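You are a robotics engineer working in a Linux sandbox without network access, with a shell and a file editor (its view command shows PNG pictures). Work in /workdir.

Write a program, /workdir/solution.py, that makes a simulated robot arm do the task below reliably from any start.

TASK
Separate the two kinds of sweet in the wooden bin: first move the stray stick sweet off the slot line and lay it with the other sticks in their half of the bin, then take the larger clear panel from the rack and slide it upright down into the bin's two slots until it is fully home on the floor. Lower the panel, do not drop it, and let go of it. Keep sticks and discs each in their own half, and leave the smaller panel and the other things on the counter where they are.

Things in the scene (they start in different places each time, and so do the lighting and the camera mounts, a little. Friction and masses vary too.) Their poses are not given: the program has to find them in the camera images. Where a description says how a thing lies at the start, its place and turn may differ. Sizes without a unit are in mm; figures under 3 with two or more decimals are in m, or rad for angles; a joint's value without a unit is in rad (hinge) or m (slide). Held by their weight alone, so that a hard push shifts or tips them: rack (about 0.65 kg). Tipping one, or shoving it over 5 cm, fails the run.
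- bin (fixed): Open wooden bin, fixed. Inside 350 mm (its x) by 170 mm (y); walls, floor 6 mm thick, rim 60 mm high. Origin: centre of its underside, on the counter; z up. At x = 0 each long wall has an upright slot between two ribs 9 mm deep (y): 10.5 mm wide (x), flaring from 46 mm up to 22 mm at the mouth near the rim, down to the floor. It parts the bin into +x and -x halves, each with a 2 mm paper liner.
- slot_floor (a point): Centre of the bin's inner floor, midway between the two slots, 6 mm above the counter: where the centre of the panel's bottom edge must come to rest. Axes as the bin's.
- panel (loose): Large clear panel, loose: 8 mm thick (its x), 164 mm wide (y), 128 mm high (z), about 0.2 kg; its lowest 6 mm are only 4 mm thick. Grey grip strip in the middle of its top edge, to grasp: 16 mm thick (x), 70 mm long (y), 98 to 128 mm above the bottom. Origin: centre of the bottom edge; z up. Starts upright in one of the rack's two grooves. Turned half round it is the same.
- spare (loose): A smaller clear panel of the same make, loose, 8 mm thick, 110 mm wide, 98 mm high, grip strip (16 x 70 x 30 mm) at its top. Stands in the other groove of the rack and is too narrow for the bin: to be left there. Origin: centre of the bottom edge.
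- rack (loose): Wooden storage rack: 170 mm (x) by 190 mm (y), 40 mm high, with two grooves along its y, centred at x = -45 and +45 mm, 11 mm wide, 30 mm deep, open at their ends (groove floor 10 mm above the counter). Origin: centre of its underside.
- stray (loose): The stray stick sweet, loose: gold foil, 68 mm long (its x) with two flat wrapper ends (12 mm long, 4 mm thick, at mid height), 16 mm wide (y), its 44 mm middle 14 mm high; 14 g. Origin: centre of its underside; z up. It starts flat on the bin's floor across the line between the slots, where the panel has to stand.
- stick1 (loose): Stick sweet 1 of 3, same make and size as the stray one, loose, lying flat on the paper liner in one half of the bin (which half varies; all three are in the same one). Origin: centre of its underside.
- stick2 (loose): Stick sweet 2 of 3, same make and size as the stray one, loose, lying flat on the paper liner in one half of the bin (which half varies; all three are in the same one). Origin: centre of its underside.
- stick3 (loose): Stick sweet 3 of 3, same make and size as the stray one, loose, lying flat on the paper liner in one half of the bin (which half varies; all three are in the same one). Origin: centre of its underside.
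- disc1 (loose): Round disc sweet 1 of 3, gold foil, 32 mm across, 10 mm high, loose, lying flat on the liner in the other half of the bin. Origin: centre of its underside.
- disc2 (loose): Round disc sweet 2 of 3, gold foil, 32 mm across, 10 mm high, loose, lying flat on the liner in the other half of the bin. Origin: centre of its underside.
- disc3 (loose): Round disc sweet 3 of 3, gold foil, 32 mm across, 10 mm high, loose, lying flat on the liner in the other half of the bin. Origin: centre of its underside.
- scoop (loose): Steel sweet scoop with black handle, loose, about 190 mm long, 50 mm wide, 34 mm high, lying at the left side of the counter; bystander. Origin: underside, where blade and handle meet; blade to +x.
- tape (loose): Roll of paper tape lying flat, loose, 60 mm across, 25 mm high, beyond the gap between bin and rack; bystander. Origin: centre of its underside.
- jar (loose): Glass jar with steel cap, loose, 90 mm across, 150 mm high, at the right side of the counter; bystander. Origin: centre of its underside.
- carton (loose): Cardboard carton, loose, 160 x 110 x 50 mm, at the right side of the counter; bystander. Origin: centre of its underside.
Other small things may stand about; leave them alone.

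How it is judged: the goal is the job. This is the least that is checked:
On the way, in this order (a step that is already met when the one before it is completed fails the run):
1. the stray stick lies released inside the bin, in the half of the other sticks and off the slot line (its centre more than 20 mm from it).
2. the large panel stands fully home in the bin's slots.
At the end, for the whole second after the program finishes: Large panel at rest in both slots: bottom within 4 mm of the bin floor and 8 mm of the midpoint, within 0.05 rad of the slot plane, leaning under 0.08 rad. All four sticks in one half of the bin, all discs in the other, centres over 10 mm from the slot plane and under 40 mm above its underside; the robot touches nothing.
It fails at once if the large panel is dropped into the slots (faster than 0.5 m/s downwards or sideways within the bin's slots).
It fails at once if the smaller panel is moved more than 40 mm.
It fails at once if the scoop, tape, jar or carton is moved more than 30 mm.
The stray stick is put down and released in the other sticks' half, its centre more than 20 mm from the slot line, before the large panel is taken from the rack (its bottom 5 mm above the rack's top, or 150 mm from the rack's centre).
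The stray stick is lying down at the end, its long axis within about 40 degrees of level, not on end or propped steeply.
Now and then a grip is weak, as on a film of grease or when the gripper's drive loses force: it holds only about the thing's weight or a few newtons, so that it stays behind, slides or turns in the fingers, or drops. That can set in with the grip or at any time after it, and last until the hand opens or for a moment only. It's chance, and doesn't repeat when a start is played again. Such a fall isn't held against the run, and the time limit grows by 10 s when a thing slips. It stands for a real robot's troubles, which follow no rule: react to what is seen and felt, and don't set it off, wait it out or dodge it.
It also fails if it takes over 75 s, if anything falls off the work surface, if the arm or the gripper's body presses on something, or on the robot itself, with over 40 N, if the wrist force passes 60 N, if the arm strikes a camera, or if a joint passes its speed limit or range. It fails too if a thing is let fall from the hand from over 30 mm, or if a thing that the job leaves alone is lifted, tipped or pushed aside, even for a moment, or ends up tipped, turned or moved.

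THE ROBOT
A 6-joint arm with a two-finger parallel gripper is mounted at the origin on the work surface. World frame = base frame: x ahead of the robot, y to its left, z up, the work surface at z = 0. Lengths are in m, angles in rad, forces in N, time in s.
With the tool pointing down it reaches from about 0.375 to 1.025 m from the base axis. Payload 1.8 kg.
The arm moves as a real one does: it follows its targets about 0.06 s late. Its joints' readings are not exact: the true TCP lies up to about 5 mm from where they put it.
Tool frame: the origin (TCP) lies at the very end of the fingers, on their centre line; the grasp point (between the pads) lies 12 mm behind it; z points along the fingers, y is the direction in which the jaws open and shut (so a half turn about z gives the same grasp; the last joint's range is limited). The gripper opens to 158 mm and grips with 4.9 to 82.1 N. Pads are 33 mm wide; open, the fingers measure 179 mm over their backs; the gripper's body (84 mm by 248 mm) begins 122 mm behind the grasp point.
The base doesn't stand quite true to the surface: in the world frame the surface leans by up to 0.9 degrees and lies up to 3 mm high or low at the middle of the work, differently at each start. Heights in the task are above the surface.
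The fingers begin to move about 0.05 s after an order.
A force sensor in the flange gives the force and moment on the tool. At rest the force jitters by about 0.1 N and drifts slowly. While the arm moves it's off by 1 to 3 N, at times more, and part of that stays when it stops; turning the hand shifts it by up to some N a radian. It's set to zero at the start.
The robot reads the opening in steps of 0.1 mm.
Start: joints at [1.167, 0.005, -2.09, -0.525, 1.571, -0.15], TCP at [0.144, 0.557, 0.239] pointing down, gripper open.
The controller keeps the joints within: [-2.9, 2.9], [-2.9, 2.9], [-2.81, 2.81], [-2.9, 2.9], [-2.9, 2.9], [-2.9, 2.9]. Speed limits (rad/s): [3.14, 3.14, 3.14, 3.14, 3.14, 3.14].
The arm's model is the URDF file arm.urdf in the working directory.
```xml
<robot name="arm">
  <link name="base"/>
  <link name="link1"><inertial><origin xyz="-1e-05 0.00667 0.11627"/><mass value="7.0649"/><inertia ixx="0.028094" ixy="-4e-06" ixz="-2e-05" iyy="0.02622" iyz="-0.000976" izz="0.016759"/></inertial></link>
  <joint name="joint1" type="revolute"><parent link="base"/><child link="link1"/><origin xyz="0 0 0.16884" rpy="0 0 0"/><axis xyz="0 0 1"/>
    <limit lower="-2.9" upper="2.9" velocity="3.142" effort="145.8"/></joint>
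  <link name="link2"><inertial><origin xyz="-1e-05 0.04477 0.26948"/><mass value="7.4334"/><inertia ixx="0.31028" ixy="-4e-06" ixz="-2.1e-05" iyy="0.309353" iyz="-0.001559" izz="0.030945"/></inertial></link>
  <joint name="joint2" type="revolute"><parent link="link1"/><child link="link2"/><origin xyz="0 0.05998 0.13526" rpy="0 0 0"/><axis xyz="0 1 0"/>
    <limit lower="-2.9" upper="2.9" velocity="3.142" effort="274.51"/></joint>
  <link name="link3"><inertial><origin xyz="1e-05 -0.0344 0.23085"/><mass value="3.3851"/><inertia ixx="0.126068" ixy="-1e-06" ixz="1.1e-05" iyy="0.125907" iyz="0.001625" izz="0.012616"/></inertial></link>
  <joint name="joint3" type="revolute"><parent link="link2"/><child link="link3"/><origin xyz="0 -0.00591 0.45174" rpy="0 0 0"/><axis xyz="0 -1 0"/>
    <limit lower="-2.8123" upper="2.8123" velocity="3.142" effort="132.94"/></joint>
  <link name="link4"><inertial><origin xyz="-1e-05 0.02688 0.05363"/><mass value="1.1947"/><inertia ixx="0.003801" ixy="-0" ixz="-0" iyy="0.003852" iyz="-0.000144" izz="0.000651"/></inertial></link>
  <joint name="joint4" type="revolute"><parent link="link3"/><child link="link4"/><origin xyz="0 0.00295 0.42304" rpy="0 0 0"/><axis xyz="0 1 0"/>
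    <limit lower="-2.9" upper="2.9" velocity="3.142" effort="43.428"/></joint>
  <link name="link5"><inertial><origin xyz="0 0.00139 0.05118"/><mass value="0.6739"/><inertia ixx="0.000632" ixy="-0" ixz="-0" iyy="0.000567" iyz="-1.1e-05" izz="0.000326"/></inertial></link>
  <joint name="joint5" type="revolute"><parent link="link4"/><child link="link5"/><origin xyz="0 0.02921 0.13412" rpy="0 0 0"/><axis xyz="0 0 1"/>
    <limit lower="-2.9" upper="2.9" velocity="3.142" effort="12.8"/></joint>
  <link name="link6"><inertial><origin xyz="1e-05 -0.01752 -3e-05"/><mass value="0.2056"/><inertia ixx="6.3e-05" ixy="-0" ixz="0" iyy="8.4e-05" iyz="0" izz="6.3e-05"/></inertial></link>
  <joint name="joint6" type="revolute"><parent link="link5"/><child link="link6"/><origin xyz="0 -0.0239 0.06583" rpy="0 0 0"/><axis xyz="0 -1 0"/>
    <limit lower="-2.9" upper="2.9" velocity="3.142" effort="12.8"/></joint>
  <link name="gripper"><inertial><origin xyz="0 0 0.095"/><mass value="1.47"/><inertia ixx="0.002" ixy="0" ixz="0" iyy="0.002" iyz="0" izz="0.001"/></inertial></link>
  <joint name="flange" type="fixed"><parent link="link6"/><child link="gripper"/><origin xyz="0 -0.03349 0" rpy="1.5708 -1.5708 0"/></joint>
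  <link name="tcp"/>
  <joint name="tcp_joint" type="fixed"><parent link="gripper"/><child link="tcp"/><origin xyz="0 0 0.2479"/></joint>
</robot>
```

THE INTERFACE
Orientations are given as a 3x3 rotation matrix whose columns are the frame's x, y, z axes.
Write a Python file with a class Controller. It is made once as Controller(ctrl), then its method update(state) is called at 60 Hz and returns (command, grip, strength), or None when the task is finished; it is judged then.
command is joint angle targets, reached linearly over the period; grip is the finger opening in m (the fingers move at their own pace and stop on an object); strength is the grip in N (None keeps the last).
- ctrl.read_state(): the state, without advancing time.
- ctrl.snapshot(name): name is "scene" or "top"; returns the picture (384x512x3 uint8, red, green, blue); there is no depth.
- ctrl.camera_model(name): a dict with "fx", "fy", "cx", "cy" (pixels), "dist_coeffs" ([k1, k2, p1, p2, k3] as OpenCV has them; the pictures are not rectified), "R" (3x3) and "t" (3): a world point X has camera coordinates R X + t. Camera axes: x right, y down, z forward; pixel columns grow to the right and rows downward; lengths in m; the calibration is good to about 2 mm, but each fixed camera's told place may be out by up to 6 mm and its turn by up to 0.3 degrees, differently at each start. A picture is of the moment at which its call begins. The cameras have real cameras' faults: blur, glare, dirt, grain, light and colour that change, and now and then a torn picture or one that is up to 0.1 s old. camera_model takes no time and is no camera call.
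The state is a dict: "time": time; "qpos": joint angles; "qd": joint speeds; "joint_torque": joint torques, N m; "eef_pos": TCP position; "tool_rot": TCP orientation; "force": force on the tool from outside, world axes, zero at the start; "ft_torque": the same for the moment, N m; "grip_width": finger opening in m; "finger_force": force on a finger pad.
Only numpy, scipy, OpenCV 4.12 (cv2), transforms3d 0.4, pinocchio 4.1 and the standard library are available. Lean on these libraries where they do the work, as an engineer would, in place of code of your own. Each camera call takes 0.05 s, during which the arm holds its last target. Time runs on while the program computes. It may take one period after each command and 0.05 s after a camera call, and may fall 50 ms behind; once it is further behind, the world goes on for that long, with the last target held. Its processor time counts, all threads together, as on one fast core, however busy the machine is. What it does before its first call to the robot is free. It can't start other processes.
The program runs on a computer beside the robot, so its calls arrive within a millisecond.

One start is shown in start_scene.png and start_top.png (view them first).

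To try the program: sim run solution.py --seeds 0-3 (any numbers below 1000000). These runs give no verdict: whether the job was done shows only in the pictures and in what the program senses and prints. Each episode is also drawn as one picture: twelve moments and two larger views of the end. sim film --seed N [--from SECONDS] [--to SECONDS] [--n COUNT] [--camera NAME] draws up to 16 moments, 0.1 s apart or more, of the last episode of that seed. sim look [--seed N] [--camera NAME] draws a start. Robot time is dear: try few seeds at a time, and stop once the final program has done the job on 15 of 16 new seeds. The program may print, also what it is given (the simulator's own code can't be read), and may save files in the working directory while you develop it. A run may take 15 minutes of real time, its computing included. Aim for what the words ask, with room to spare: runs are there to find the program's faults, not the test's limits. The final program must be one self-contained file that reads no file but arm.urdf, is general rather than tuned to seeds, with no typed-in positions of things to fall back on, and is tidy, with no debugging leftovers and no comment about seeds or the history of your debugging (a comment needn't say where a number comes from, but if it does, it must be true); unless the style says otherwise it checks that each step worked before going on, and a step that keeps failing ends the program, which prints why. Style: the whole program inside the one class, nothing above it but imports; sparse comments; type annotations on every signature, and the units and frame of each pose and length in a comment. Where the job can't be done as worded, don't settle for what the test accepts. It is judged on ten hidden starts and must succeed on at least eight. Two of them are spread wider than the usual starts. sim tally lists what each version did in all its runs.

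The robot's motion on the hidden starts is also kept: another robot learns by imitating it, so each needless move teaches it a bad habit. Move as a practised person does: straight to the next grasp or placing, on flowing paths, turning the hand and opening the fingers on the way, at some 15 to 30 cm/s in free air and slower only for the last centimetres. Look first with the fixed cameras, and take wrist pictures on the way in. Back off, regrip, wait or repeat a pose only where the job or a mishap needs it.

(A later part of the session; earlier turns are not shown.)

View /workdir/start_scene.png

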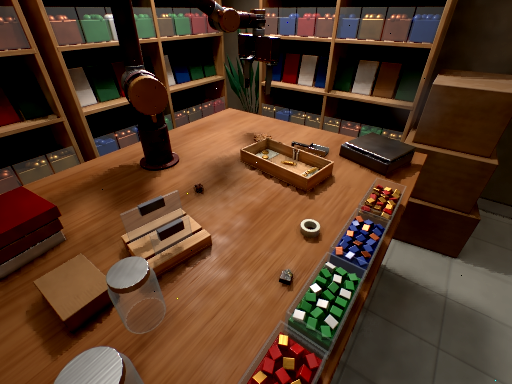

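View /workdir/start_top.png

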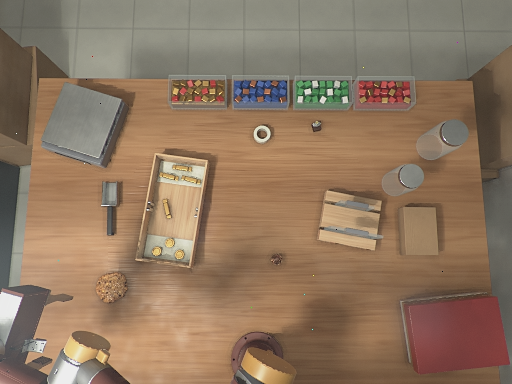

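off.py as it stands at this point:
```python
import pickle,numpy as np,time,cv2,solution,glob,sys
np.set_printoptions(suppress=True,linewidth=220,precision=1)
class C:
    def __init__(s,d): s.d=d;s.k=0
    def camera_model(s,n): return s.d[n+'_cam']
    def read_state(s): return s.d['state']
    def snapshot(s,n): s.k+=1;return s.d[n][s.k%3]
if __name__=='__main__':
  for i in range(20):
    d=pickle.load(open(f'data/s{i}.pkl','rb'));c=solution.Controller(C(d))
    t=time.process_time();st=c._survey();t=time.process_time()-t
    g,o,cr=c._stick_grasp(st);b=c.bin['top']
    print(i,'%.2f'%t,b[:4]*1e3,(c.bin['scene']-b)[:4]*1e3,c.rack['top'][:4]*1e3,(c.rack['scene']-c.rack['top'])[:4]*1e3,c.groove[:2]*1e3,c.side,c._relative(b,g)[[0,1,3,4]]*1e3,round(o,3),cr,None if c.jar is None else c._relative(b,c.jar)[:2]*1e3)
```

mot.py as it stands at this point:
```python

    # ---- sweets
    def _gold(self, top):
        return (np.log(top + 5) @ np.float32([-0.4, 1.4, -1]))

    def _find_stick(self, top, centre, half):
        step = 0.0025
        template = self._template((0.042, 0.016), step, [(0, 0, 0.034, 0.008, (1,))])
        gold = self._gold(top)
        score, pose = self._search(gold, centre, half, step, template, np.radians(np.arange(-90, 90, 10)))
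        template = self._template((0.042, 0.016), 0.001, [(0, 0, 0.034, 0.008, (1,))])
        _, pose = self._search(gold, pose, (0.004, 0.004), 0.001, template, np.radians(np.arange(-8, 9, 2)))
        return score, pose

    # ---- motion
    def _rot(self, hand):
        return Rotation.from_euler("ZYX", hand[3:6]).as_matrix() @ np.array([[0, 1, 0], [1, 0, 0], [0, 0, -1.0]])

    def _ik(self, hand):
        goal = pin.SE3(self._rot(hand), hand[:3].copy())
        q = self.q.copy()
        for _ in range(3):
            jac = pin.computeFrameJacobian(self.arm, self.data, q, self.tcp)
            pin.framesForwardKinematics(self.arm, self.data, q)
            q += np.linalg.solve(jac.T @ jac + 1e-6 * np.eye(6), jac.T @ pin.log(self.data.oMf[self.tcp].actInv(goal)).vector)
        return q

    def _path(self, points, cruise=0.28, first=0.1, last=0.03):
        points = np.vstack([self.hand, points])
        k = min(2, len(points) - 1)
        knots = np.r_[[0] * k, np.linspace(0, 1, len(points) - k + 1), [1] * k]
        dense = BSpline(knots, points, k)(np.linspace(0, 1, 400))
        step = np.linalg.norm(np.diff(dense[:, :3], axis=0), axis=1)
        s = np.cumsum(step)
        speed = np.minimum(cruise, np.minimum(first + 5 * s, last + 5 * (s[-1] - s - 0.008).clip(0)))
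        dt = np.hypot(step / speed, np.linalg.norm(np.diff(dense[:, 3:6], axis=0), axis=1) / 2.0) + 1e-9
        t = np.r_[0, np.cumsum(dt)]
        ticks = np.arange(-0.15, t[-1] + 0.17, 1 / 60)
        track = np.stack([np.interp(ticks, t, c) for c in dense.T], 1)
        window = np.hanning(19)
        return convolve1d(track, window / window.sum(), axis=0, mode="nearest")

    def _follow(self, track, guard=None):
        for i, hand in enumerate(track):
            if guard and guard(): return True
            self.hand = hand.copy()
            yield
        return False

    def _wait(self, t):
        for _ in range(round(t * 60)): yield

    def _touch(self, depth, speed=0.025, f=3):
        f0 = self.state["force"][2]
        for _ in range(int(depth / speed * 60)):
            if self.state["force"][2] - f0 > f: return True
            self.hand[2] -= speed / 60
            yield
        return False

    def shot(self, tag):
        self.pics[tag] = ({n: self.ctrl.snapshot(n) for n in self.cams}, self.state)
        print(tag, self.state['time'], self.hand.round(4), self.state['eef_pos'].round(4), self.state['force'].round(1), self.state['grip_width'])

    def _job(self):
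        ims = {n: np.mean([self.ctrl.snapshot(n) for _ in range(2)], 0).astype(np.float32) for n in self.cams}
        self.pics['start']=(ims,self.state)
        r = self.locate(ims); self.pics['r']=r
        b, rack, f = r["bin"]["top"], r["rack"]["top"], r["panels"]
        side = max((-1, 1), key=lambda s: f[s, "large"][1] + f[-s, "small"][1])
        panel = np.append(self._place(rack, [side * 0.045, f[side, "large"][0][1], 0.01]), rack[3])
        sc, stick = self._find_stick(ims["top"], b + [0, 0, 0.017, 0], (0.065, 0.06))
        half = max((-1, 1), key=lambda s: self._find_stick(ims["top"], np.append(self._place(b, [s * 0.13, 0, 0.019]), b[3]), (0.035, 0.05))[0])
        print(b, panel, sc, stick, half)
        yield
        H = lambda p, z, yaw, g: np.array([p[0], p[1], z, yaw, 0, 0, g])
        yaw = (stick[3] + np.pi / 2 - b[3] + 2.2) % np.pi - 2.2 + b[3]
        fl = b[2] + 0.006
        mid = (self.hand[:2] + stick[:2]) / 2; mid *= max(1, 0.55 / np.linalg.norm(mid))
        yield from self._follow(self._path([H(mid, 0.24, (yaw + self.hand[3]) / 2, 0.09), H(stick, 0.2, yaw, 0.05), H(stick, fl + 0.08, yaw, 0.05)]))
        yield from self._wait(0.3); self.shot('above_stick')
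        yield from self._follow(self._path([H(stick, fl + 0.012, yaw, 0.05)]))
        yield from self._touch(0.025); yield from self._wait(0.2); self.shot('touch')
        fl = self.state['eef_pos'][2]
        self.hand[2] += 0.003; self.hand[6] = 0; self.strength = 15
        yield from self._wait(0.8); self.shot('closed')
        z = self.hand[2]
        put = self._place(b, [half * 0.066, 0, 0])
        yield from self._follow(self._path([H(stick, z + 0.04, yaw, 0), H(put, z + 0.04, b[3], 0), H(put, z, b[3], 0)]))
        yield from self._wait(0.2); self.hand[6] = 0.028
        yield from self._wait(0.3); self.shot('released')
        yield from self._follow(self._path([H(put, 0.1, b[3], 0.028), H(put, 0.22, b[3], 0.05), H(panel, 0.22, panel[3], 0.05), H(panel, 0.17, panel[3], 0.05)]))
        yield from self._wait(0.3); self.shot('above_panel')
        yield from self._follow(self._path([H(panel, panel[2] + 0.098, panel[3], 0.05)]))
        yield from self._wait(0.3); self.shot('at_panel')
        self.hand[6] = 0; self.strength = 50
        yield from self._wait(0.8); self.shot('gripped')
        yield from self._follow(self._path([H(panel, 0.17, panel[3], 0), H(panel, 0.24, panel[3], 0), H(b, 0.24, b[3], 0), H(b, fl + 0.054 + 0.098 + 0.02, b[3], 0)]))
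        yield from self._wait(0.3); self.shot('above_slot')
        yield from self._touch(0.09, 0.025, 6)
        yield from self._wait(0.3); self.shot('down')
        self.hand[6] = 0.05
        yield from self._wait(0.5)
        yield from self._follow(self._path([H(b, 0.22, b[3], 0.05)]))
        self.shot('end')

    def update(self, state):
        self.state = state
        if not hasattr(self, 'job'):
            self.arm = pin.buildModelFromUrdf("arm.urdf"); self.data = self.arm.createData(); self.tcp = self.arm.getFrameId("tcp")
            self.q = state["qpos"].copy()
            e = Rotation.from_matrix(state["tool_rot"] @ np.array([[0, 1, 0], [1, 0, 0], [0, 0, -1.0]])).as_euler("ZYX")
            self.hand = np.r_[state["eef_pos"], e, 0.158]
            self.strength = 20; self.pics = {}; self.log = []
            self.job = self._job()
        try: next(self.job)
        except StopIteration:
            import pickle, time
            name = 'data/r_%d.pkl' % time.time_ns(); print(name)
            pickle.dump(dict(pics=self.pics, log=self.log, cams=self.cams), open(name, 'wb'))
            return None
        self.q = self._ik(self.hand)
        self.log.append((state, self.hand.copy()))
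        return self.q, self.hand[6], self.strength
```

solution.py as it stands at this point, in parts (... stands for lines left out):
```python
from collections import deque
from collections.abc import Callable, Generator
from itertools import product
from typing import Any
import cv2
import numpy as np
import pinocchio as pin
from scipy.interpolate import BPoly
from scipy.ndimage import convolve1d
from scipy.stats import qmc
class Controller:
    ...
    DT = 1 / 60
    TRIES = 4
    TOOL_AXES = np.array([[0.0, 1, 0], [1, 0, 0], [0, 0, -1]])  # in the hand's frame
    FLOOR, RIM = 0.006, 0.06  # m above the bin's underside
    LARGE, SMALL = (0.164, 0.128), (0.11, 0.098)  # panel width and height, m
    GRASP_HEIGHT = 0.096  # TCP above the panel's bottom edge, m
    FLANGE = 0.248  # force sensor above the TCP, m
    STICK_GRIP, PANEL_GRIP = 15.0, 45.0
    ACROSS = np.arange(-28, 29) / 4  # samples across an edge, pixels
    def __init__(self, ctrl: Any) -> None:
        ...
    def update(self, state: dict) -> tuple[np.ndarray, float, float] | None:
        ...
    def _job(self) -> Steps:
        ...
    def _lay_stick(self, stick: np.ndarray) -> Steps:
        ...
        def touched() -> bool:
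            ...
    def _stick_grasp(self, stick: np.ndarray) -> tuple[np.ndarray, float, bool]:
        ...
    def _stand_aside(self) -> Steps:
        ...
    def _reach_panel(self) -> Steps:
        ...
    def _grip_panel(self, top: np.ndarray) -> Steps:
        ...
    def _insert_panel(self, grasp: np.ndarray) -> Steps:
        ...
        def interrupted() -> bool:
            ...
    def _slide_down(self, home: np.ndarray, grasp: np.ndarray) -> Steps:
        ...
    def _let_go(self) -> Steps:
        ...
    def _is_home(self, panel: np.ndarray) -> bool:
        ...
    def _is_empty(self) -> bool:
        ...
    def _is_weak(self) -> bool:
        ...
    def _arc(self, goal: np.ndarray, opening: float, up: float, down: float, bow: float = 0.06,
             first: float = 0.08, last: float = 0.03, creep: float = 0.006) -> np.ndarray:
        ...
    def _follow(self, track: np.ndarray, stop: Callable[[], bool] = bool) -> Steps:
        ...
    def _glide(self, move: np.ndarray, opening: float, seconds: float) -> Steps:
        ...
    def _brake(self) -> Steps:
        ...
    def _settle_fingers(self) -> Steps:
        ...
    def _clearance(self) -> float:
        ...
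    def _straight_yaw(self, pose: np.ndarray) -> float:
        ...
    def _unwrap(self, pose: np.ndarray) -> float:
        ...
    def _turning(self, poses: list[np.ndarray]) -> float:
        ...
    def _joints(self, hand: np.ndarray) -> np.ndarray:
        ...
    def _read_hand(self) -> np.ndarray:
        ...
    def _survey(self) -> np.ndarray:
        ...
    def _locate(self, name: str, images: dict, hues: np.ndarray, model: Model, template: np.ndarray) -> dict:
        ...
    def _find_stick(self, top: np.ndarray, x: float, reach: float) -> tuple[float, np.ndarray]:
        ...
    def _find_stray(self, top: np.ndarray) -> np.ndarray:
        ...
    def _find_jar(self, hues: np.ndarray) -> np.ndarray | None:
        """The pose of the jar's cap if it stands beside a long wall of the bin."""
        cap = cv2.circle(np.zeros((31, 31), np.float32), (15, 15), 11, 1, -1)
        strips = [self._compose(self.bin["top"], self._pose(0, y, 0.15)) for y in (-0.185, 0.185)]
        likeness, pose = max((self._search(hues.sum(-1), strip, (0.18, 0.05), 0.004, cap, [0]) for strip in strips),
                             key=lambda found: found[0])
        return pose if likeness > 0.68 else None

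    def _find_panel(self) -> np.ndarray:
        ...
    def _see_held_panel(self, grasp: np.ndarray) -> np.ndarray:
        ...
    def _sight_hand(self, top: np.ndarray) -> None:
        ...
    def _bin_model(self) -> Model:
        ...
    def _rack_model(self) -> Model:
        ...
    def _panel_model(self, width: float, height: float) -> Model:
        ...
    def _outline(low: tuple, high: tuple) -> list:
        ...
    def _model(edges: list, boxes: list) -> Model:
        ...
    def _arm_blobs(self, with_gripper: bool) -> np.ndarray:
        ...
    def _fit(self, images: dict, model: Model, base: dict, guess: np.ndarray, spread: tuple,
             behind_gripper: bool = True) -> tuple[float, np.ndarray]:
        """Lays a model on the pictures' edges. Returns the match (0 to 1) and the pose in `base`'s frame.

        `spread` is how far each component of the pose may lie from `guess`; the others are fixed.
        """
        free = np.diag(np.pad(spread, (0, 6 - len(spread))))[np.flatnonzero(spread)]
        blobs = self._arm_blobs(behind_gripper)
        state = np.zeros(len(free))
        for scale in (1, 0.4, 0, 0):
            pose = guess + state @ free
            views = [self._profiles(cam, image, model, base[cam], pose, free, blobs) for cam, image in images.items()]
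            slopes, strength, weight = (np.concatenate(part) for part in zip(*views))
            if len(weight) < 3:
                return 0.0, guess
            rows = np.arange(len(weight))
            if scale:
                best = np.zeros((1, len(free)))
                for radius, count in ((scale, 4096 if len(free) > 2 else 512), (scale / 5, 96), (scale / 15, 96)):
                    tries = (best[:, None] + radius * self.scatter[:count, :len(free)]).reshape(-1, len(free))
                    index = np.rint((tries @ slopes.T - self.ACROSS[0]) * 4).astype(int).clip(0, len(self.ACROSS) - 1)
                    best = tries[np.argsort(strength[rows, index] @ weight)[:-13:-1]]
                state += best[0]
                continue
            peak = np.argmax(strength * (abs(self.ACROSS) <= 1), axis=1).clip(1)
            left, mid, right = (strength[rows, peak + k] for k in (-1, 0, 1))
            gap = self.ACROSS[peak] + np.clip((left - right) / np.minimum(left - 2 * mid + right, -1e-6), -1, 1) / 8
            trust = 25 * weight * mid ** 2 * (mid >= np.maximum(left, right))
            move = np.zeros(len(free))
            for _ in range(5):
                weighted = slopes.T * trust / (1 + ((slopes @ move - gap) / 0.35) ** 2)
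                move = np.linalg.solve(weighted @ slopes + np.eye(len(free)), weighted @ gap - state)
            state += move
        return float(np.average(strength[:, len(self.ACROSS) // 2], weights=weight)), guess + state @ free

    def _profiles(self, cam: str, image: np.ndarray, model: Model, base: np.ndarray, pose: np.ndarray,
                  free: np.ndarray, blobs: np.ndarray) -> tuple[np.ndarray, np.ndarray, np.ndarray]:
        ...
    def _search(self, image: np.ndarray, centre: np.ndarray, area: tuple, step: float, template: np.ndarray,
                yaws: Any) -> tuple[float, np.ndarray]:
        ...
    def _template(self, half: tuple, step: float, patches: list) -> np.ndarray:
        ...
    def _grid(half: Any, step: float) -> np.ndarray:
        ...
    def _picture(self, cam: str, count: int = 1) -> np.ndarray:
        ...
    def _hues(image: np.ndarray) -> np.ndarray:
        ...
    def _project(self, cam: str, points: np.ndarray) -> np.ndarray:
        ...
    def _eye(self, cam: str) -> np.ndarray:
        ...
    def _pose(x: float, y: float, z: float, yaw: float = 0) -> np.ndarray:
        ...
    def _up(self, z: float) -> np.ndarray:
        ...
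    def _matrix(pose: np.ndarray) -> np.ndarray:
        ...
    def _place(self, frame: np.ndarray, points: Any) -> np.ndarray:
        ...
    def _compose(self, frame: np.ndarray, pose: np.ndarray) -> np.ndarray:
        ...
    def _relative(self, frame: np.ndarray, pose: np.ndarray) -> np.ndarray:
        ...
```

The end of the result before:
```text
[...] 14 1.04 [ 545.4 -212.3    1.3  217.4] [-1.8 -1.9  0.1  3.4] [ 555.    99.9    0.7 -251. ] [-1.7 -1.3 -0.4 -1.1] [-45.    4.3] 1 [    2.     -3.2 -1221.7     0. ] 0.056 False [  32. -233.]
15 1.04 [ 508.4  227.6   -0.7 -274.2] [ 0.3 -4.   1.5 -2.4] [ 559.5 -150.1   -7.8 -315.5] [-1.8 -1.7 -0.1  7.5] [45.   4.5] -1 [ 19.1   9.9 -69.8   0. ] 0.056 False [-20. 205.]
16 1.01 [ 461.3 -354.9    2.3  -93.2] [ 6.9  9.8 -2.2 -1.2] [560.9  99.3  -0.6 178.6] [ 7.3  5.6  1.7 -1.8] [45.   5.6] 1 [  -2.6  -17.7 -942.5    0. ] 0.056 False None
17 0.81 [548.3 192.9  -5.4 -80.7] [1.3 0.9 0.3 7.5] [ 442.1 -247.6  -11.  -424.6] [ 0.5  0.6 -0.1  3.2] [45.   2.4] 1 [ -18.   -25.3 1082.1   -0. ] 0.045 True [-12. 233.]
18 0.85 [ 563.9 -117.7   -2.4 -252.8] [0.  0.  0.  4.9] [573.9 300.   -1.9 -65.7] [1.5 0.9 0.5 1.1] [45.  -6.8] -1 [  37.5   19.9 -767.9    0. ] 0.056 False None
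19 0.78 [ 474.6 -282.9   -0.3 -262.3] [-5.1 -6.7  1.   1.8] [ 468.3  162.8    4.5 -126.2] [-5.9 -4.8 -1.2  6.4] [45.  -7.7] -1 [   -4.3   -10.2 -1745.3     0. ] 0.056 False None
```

```bash
cd /workdir; cat > t10.py <<'E'
from off import *
rng=np.random.default_rng(0)
for i in range(20):
    d=pickle.load(open(f'data/s{i}.pkl','rb'));c=solution.Controller(C(d));c._survey();im={'top':c._picture('top',3)};W={'top':np.zeros(6)}
    out=[]
    for o,m in((c.bin,c._bin_model()),(c.rack,c._rack_model())):
        R=[c._fit(im,m,W,o['top']*[1,1,0,1,0,0]+rng.uniform(-1,1,6)*[.008,.008,0,.05,0,0],(.014,.014,.006,.08)) for _ in range(6)]
        P=np.array([r[1] for r in R]);out+=[np.ptp(P,axis=0)[:4]*1e3,np.array([r[0] for r in R])*100]
        if i==9:print(P*1e3)
    print(i,*out)
d=pickle.load(open(f'data/s9.pkl','rb'));cv2.imwrite('z.png',np.hstack([cv2.resize(a[135:265,290:390,::-1],None,fx=6,fy=6,interpolation=cv2.INTER_CUBIC) for a in d['top']]))
E
python3 t10.py
```

View /workdir/z.png

```text
0 [0.  0.  0.  0.1] [67.2 67.2 67.2 67.2 67.2 67.2] [0.  0.  0.1 0.1] [68.7 68.7 68.7 68.7 68.7 68.7]
1 [0. 0. 0. 0.] [73.3 73.3 73.3 73.3 73.3 73.2] [0.  0.  0.  0.1] [71.9 71.9 71.9 71.9 71.9 71.9]
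2 [0.  0.  0.1 0.1] [77.  77.  76.9 77.  77.  77. ] [0.  0.  0.1 0.1] [69.9 69.9 69.9 69.9 69.9 69.9]
3 [0.1 0.1 0.2 0.1] [73.2 73.2 73.2 73.2 73.2 73.2] [0.1 0.1 0.4 0.7] [70.5 70.4 70.8 70.5 70.3 70.4]
4 [0. 0. 0. 0.] [73.2 73.2 73.2 73.2 73.2 73.2] [0.  0.  0.1 0.2] [68.9 68.8 68.9 68.8 68.7 68.8]
5 [0.  0.  0.  0.1] [73.4 73.4 73.4 73.4 73.4 73.4] [0.  0.1 0.2 0.2] [69.6 69.5 69.6 69.6 69.6 69.5]
6 [0.  0.  0.  0.1] [68.2 68.2 68.2 68.2 68.2 68.2] [0.  0.  0.1 0.2] [73.6 73.6 73.6 73.6 73.6 73.6]
7 [0. 0. 0. 0.] [76.6 76.6 76.6 76.6 76.6 76.6] [0.  0.  0.2 0.2] [76.  76.  75.9 76.  76.  76. ]
8 [0.  0.  0.  0.1] [74.1 74.1 74.1 74.2 74.2 74.2] [0.  0.  0.1 0.1] [70.8 70.8 70.8 70.8 70.8 70.8]
[[ 520.8 -261.7    0.7  165.6    0.     0. ]
 [ 520.8 -261.7    0.7  165.6    0.     0. ]
 [ 520.8 -261.7    0.6  165.6    0.     0. ]
 [ 520.8 -261.7    0.6  165.6    0.     0. ]
 [ 520.8 -261.7    0.6  165.6    0.     0. ]
 [ 520.8 -261.7    0.7  165.6    0.     0. ]]
[[547.  212.3  -3.4  -5.3   0.    0. ]
 [547.  212.3  -3.3  -5.2   0.    0. ]
 [547.  212.3  -3.5  -5.4   0.    0. ]
 [547.  212.4  -3.7  -5.5   0.    0. ]
 [547.  212.3  -3.6  -5.5   0.    0. ]
 [547.  212.4  -3.8  -5.3   0.    0. ]]
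9 [0.  0.  0.1 0. ] [65.9 66.  65.9 65.9 65.9 65.9] [0.1 0.1 0.4 0.3] [69. 69. 69. 69. 69. 69.]
10 [0.  0.  0.1 0. ] [77.1 77.1 77.1 77.1 77.1 77.1] [0.  0.  0.1 0.1] [69.4 69.4 69.4 69.4 69.4 69.4]
11 [0.  0.  0.1 0.1] [63.  63.  63.  62.9 63.  63. ] [0.  0.  0.1 0.3] [59.8 59.8 59.8 59.8 59.8 59.8]
12 [0.1 0.1 0.2 0.1] [76.  75.9 76.  76.  76.  76.4] [0.  0.1 0.2 0.3] [69.7 69.8 69.7 69.7 69.8 69.8]
13 [0. 0. 0. 0.] [75.4 75.4 75.4 75.4 75.4 75.4] [0.  0.  0.1 0.2] [65.8 65.8 65.8 65.8 65.8 65.8]
14 [0. 0. 0. 0.] [71.5 71.5 71.5 71.5 71.5 71.5] [0.  0.  0.1 0.1] [79. 79. 79. 79. 79. 79.]
15 [0.  0.  0.  0.1] [71.3 71.4 71.3 71.3 71.3 71.3] [0.  0.  0.1 0.1] [75.3 75.3 75.3 75.2 75.2 75.3]
16 [0.  0.  0.1 0.1] [68.3 68.3 68.3 68.3 68.3 68.3] [0.  0.  0.1 0.1] [69.4 69.4 69.5 69.4 69.4 69.5]
17 [0.  0.  0.1 0.2] [78.4 78.5 78.4 78.4 78.5 78.5] [0.  0.1 0.3 0.2] [70.4 70.4 70.4 70.4 70.4 70.4]
18 [0.  0.  0.1 0.1] [76.5 76.5 76.5 76.5 76.5 76.5] [0.1 0.1 0.4 0.3] [62.6 62.4 62.5 62.7 62.4 63.4]
19 [0.  0.  0.  0.1] [70.8 70.9 70.8 70.8 70.8 70.8] [0.  0.  0.1 0.2] [72.5 72.5 72.5 72.5 72.5 72.5]
```

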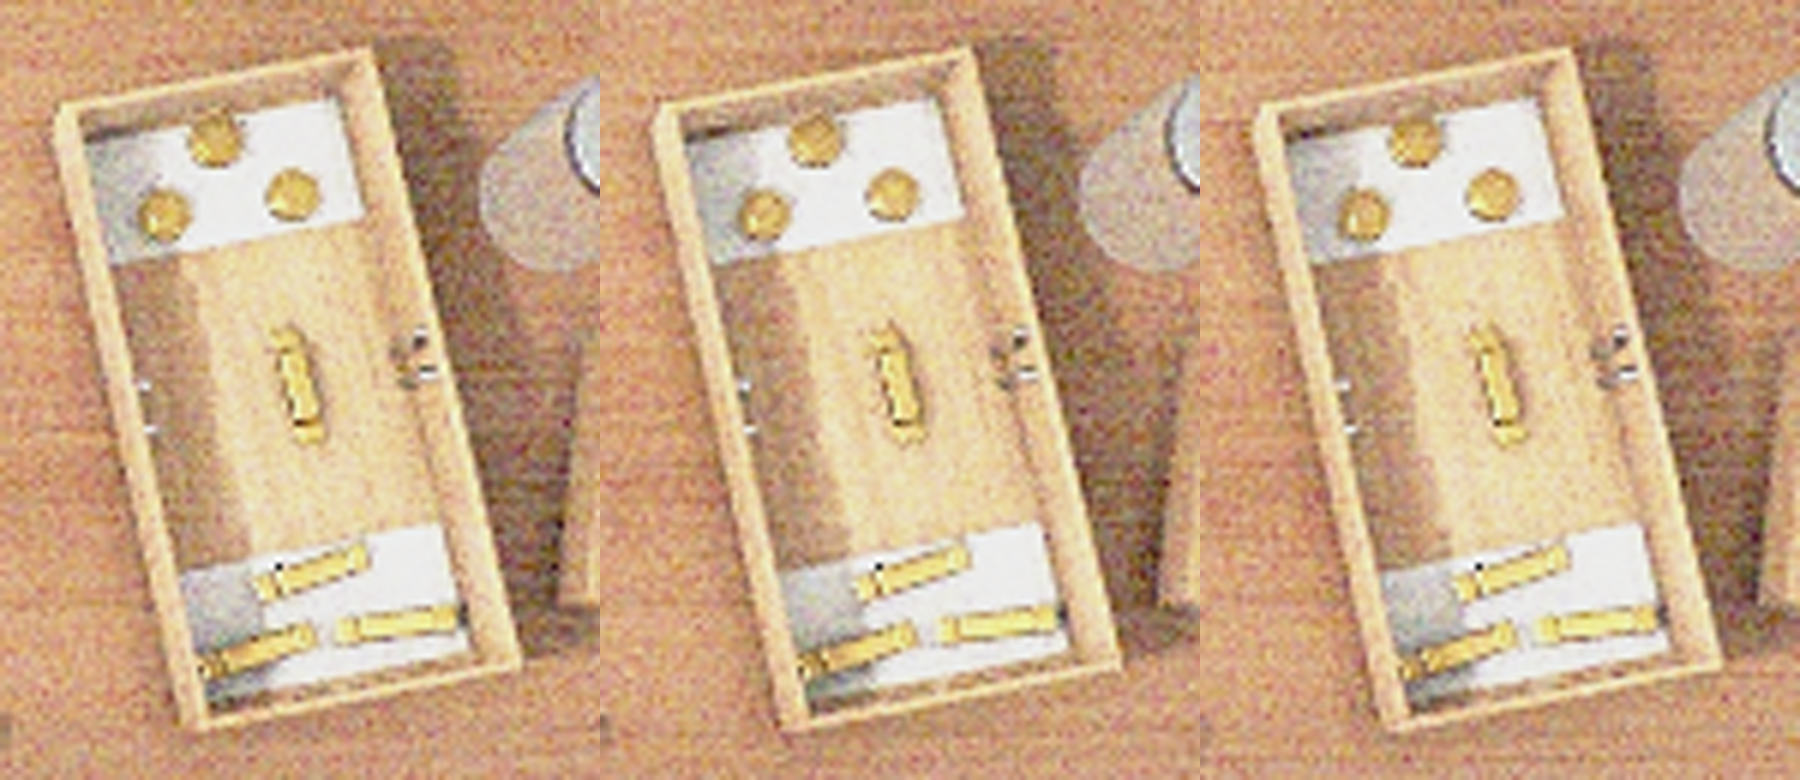

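```bash
cd /workdir; python3 - <<'E'
s=open('solution.py').read()
a=s.index('        """The pose of the jar');b=s.index('        return pose if likeness > 0.68')
s=s[:a]+'''        """The pose of the jar's cap if it stands close to the bin's right side."""
        cap = cv2.circle(np.zeros((31, 31), np.float32), (15, 15), 11, 1, -1)
        right = -np.sign(np.cos(self.bin["top"][3]))
        beside = self._compose(self.bin["top"], self._pose(0, right * 0.185, 0.15))
        likeness, pose = self._search(hues.sum(-1), beside, (0.18, 0.05), 0.004, cap, [0])
'''+s[b:]
s=s.replace("likeness > 0.68","likeness > 0.62").replace("4096 if len(free) > 2 else 512","4096 if scale == 1 and len(free) > 2 else 512")
open('solution.py','w').write(s)
E
cat > hook.py <<'E'

Base=Controller
import pickle,time as _t
np.set_printoptions(suppress=True,linewidth=200,precision=1)
class Controller(Base):
    def __init__(s,ctrl):
        s.log=[];s.pics=[];super().__init__(ctrl)
    def update(s,st):
        try: r=super().update(st)
        except Exception:
            s.dump();raise
        s.log.append((st,s.hand.copy()))
        if r is None: s.dump()
        return r
    def dump(s):
        n='data/r_%d.pkl'%_t.time_ns();print(n)
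        pickle.dump(dict(log=s.log,pics=s.pics,cams=s.cams,vars={k:getattr(s,k,None) for k in('bin','rack','groove','side','offset','slot')}),open(n,'wb'))
    def p(s,*a): print('%.2f'%s.state['time'],*a)
    def _picture(s,cam,count=1):
        im=super()._picture(cam,count);s.pics.append((cam,im.astype(np.uint8),s.state,s.offset.copy()));return im
    def _fit(s,*a):
        r=super()._fit(*a);s.lastfit=r
        if len(s.log)>5 and len(a)<6: s.p('  fit %.2f'%r[0],r[1]*1e3)
        return r
    def _sight_hand(s,top):
        super()._sight_hand(top);s.p('sight %.2f'%s.lastfit[0],s.offset[:3]*1e3)
    def _find_stray(s,top):
        r=super()._find_stray(top);s.p('stray',s._relative(s.bin['top'],r)[[0,1,3]]*1e3);return r
    def _stick_grasp(s,st):
        r=super()._stick_grasp(st);s.p('grasp',r[0]*1e3,r[1:]);return r
    def _slide_down(s,home,grasp):
        h0=s.hand.copy();t0=len(s.log);r=yield from super()._slide_down(home,grasp)
        F=np.array([e[0]['force'] for e in s.log[t0-1:]]);F=F-F[0]
        s.p('slide',r,'took %.2f'%(len(F)/60),'grasp',grasp[1:3]*1e3,'end',s._relative(home,s._read_hand())*1e3,'peakF before floor',np.abs(F[:-12]).max(0) if len(F)>13 else None);return r
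E
cat > run.sh <<'E'
cat solution.py hook.py $2 > dev.py
sim run dev.py --seeds $1 > out.txt; grep -v -e 'data/r_' -e drawn out.txt | sed 's/(forces smoothed.*limit)//'
awk '/^seed/{s=$2; sub(":","",s)} /data\/r_/{print "mv",$1,"data/d" s ".pkl"}' out.txt | sh
E
python3 off.py | awk '{print $1,$2,$(NF-2),$(NF-1),$NF}' | tr '\n' ';'; sh run.sh 0-3
```

```text
0 0.90 0.056 False None;1 0.91 [ 44. -201.];2 0.92 0.056 False None;3 0.90 [ 164. -177.];4 0.93 0.056 False None;5 0.90 [ 108. -173.];6 0.89 0.034 True None;7 0.93 0.056 False None;8 0.89 0.035 True None;9 0.91 [ 80. -185.];10 0.90 0.056 False None;11 0.90 0.056 False None;12 0.94 0.056 False None;13 0.90 0.056 False None;14 0.93 [ 32. -233.];15 0.90 0.056 False None;16 0.91 False [-164. -153.];17 0.93 0.045 True None;18 0.91 0.056 False None;19 0.95 0.056 False None;seed 0: ran (19.14 s, 0.26 s of it while the program computed)
  peaks : {'wrist_N': 9.13, 'joint_speed': 0.35}
  printed:
    0.00 stray [   -3.     13.3 -1047.2]
    0.57 grasp [555.6 187.1  18.9 228.2   0.    0. ] (0.056, False)
    4.53 sight 0.69 [-2.4  1.6 -5.7]
    6.11 sight 0.70 [-1.8  1.8 -5.7]
    8.51 stray [   61.      1.  -1570.8]
    8.51 sight 0.69 [-5.5 -0.2 -5.7]
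    13.09 slide False took 1.63 grasp [ 3.2 93.2] end [ 0.6  0.6 41.2 -2.1 -1.8  0.9] peakF before floor [2.7 2.2 8.2]
    The panel may have shifted in the fingers; looking at it.
    13.24 sight 0.69 [-2.8  1.7 -5.7]
    13.24   fit 0.45 [ 2.2  7.9 55.  -2.  -1.4 64.8]
    16.74 slide True took 2.57 grasp [ 1.9 85.4] end [ 1.   7.1  8.   0.6 -1.9  1.1] peakF before floor [2.3 2.  7.3]
    17.64   fit 0.45 [ 0.7 -1.4  5.1  0.   0.   0. ]
    17.64   fit 0.28 [49.9 18.7 15.3 13.1  0.   0. ]
    17.64   fit 0.44 [ 0.7 11.9  7.5  0.   0.  75.5]
    Done: the stick is with the others and the panel is home.
seed 1: ran (20.92 s, 0.29 s of it while the program computed)
  peaks : {'wrist_N': 18.92, 'joint_speed': 0.61}
  printed:
    0.00 stray [12.  -9.  69.8]
    0.61 grasp [  503.5  -243.9    -3.9 -1228.6     0.      0. ] (0.056, False)
    5.04 sight 0.61 [ 4.7 -7.  13.1]
    7.03 sight 0.68 [ 6.4 -5.9 13.1]
    9.88 stray [  -65.      6.  -1570.8]
    9.88 sight 0.71 [ 1.1 -7.9 13.1]
    15.22 slide False took 2.17 grasp [ 2.3 94. ] end [ 0.4 -5.9 37.  -1.1 -1.1 -5.9] peakF before floor [2.4 2.1 8.1]
    The panel may have shifted in the fingers; looking at it.
    15.38 sight 0.71 [ 4.7 -4.7 13.1]
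    15.38   fit 0.55 [ 1.7 -2.4 40.4 -1.1 -1.2  8.3]
    18.56 slide True took 2.17 grasp [-2.  96.6] end [ 1.  -0.8  1.5  0.3 -2.3 -1.8] peakF before floor [1.  1.6 1.6]
    19.43   fit 0.56 [ 2.3 -1.3  7.7  0.   0.   0. ]
    19.43   fit 0.37 [36.1 -0.1 11.2  6.1  0.   0. ]
    19.43   fit 0.41 [  -0.4  -35.    54.8    0.     0.  -131.4]
    Done: the stick is with the others and the panel is home.
seed 2: ran (17.29 s, 0.24 s of it while the program computed)
  peaks : {'wrist_N': 15.48, 'joint_speed': 0.58}
  printed:
    0.00 stray [  26.4  -14.7 -104.7]
    0.56 grasp [ 573.2  158.8   11.1 1220.1    0.     0. ] (0.056, False)
    4.56 sight 0.73 [-5.1  0.2 -0.9]
    6.58 sight 0.73 [-5.1 -0.4 -0.9]
    9.41 stray [  -65.      0.  -1570.8]
    9.41 sight 0.73 [-4.2  0.1 -0.9]
    14.91 slide True took 2.22 grasp [-0.4 95.5] end [ 1.3  0.3  0.3  0.6 -3.4  0.8] peakF before floor [1.1 1.3 1.7]
    15.79   fit 0.61 [ 0.4 -1.8  5.5  0.   0.   0. ]
    15.79   fit 0.27 [-52.8  -6.7   8.9   1.7   0.    0. ]
    15.79   fit 0.62 [  0.8 -11.2   7.6   0.    0.  -40.3]
    Done: the stick is with the others and the panel is home.
seed 3: ran (10.57 s, 0.21 s of it while the program computed)
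  peaks : {'wrist_N': 21.33, 'joint_speed': 0.38}
  printed:
    0.00 stray [-48.6 -31.7 593.4]
    0.53 grasp [ 399.6 -340.3    3.7 -931.6    0.     0. ] (0.034, True)
    5.03 sight 0.74 [0.6 4.4 0. ]
    6.64 sight 0.71 [ 0.8  4.2 -0.7]
    8.53 sight 0.72 [ 1.   3.9 -0.7]
    Stopped: the stray stick cannot be seen
4 run
```

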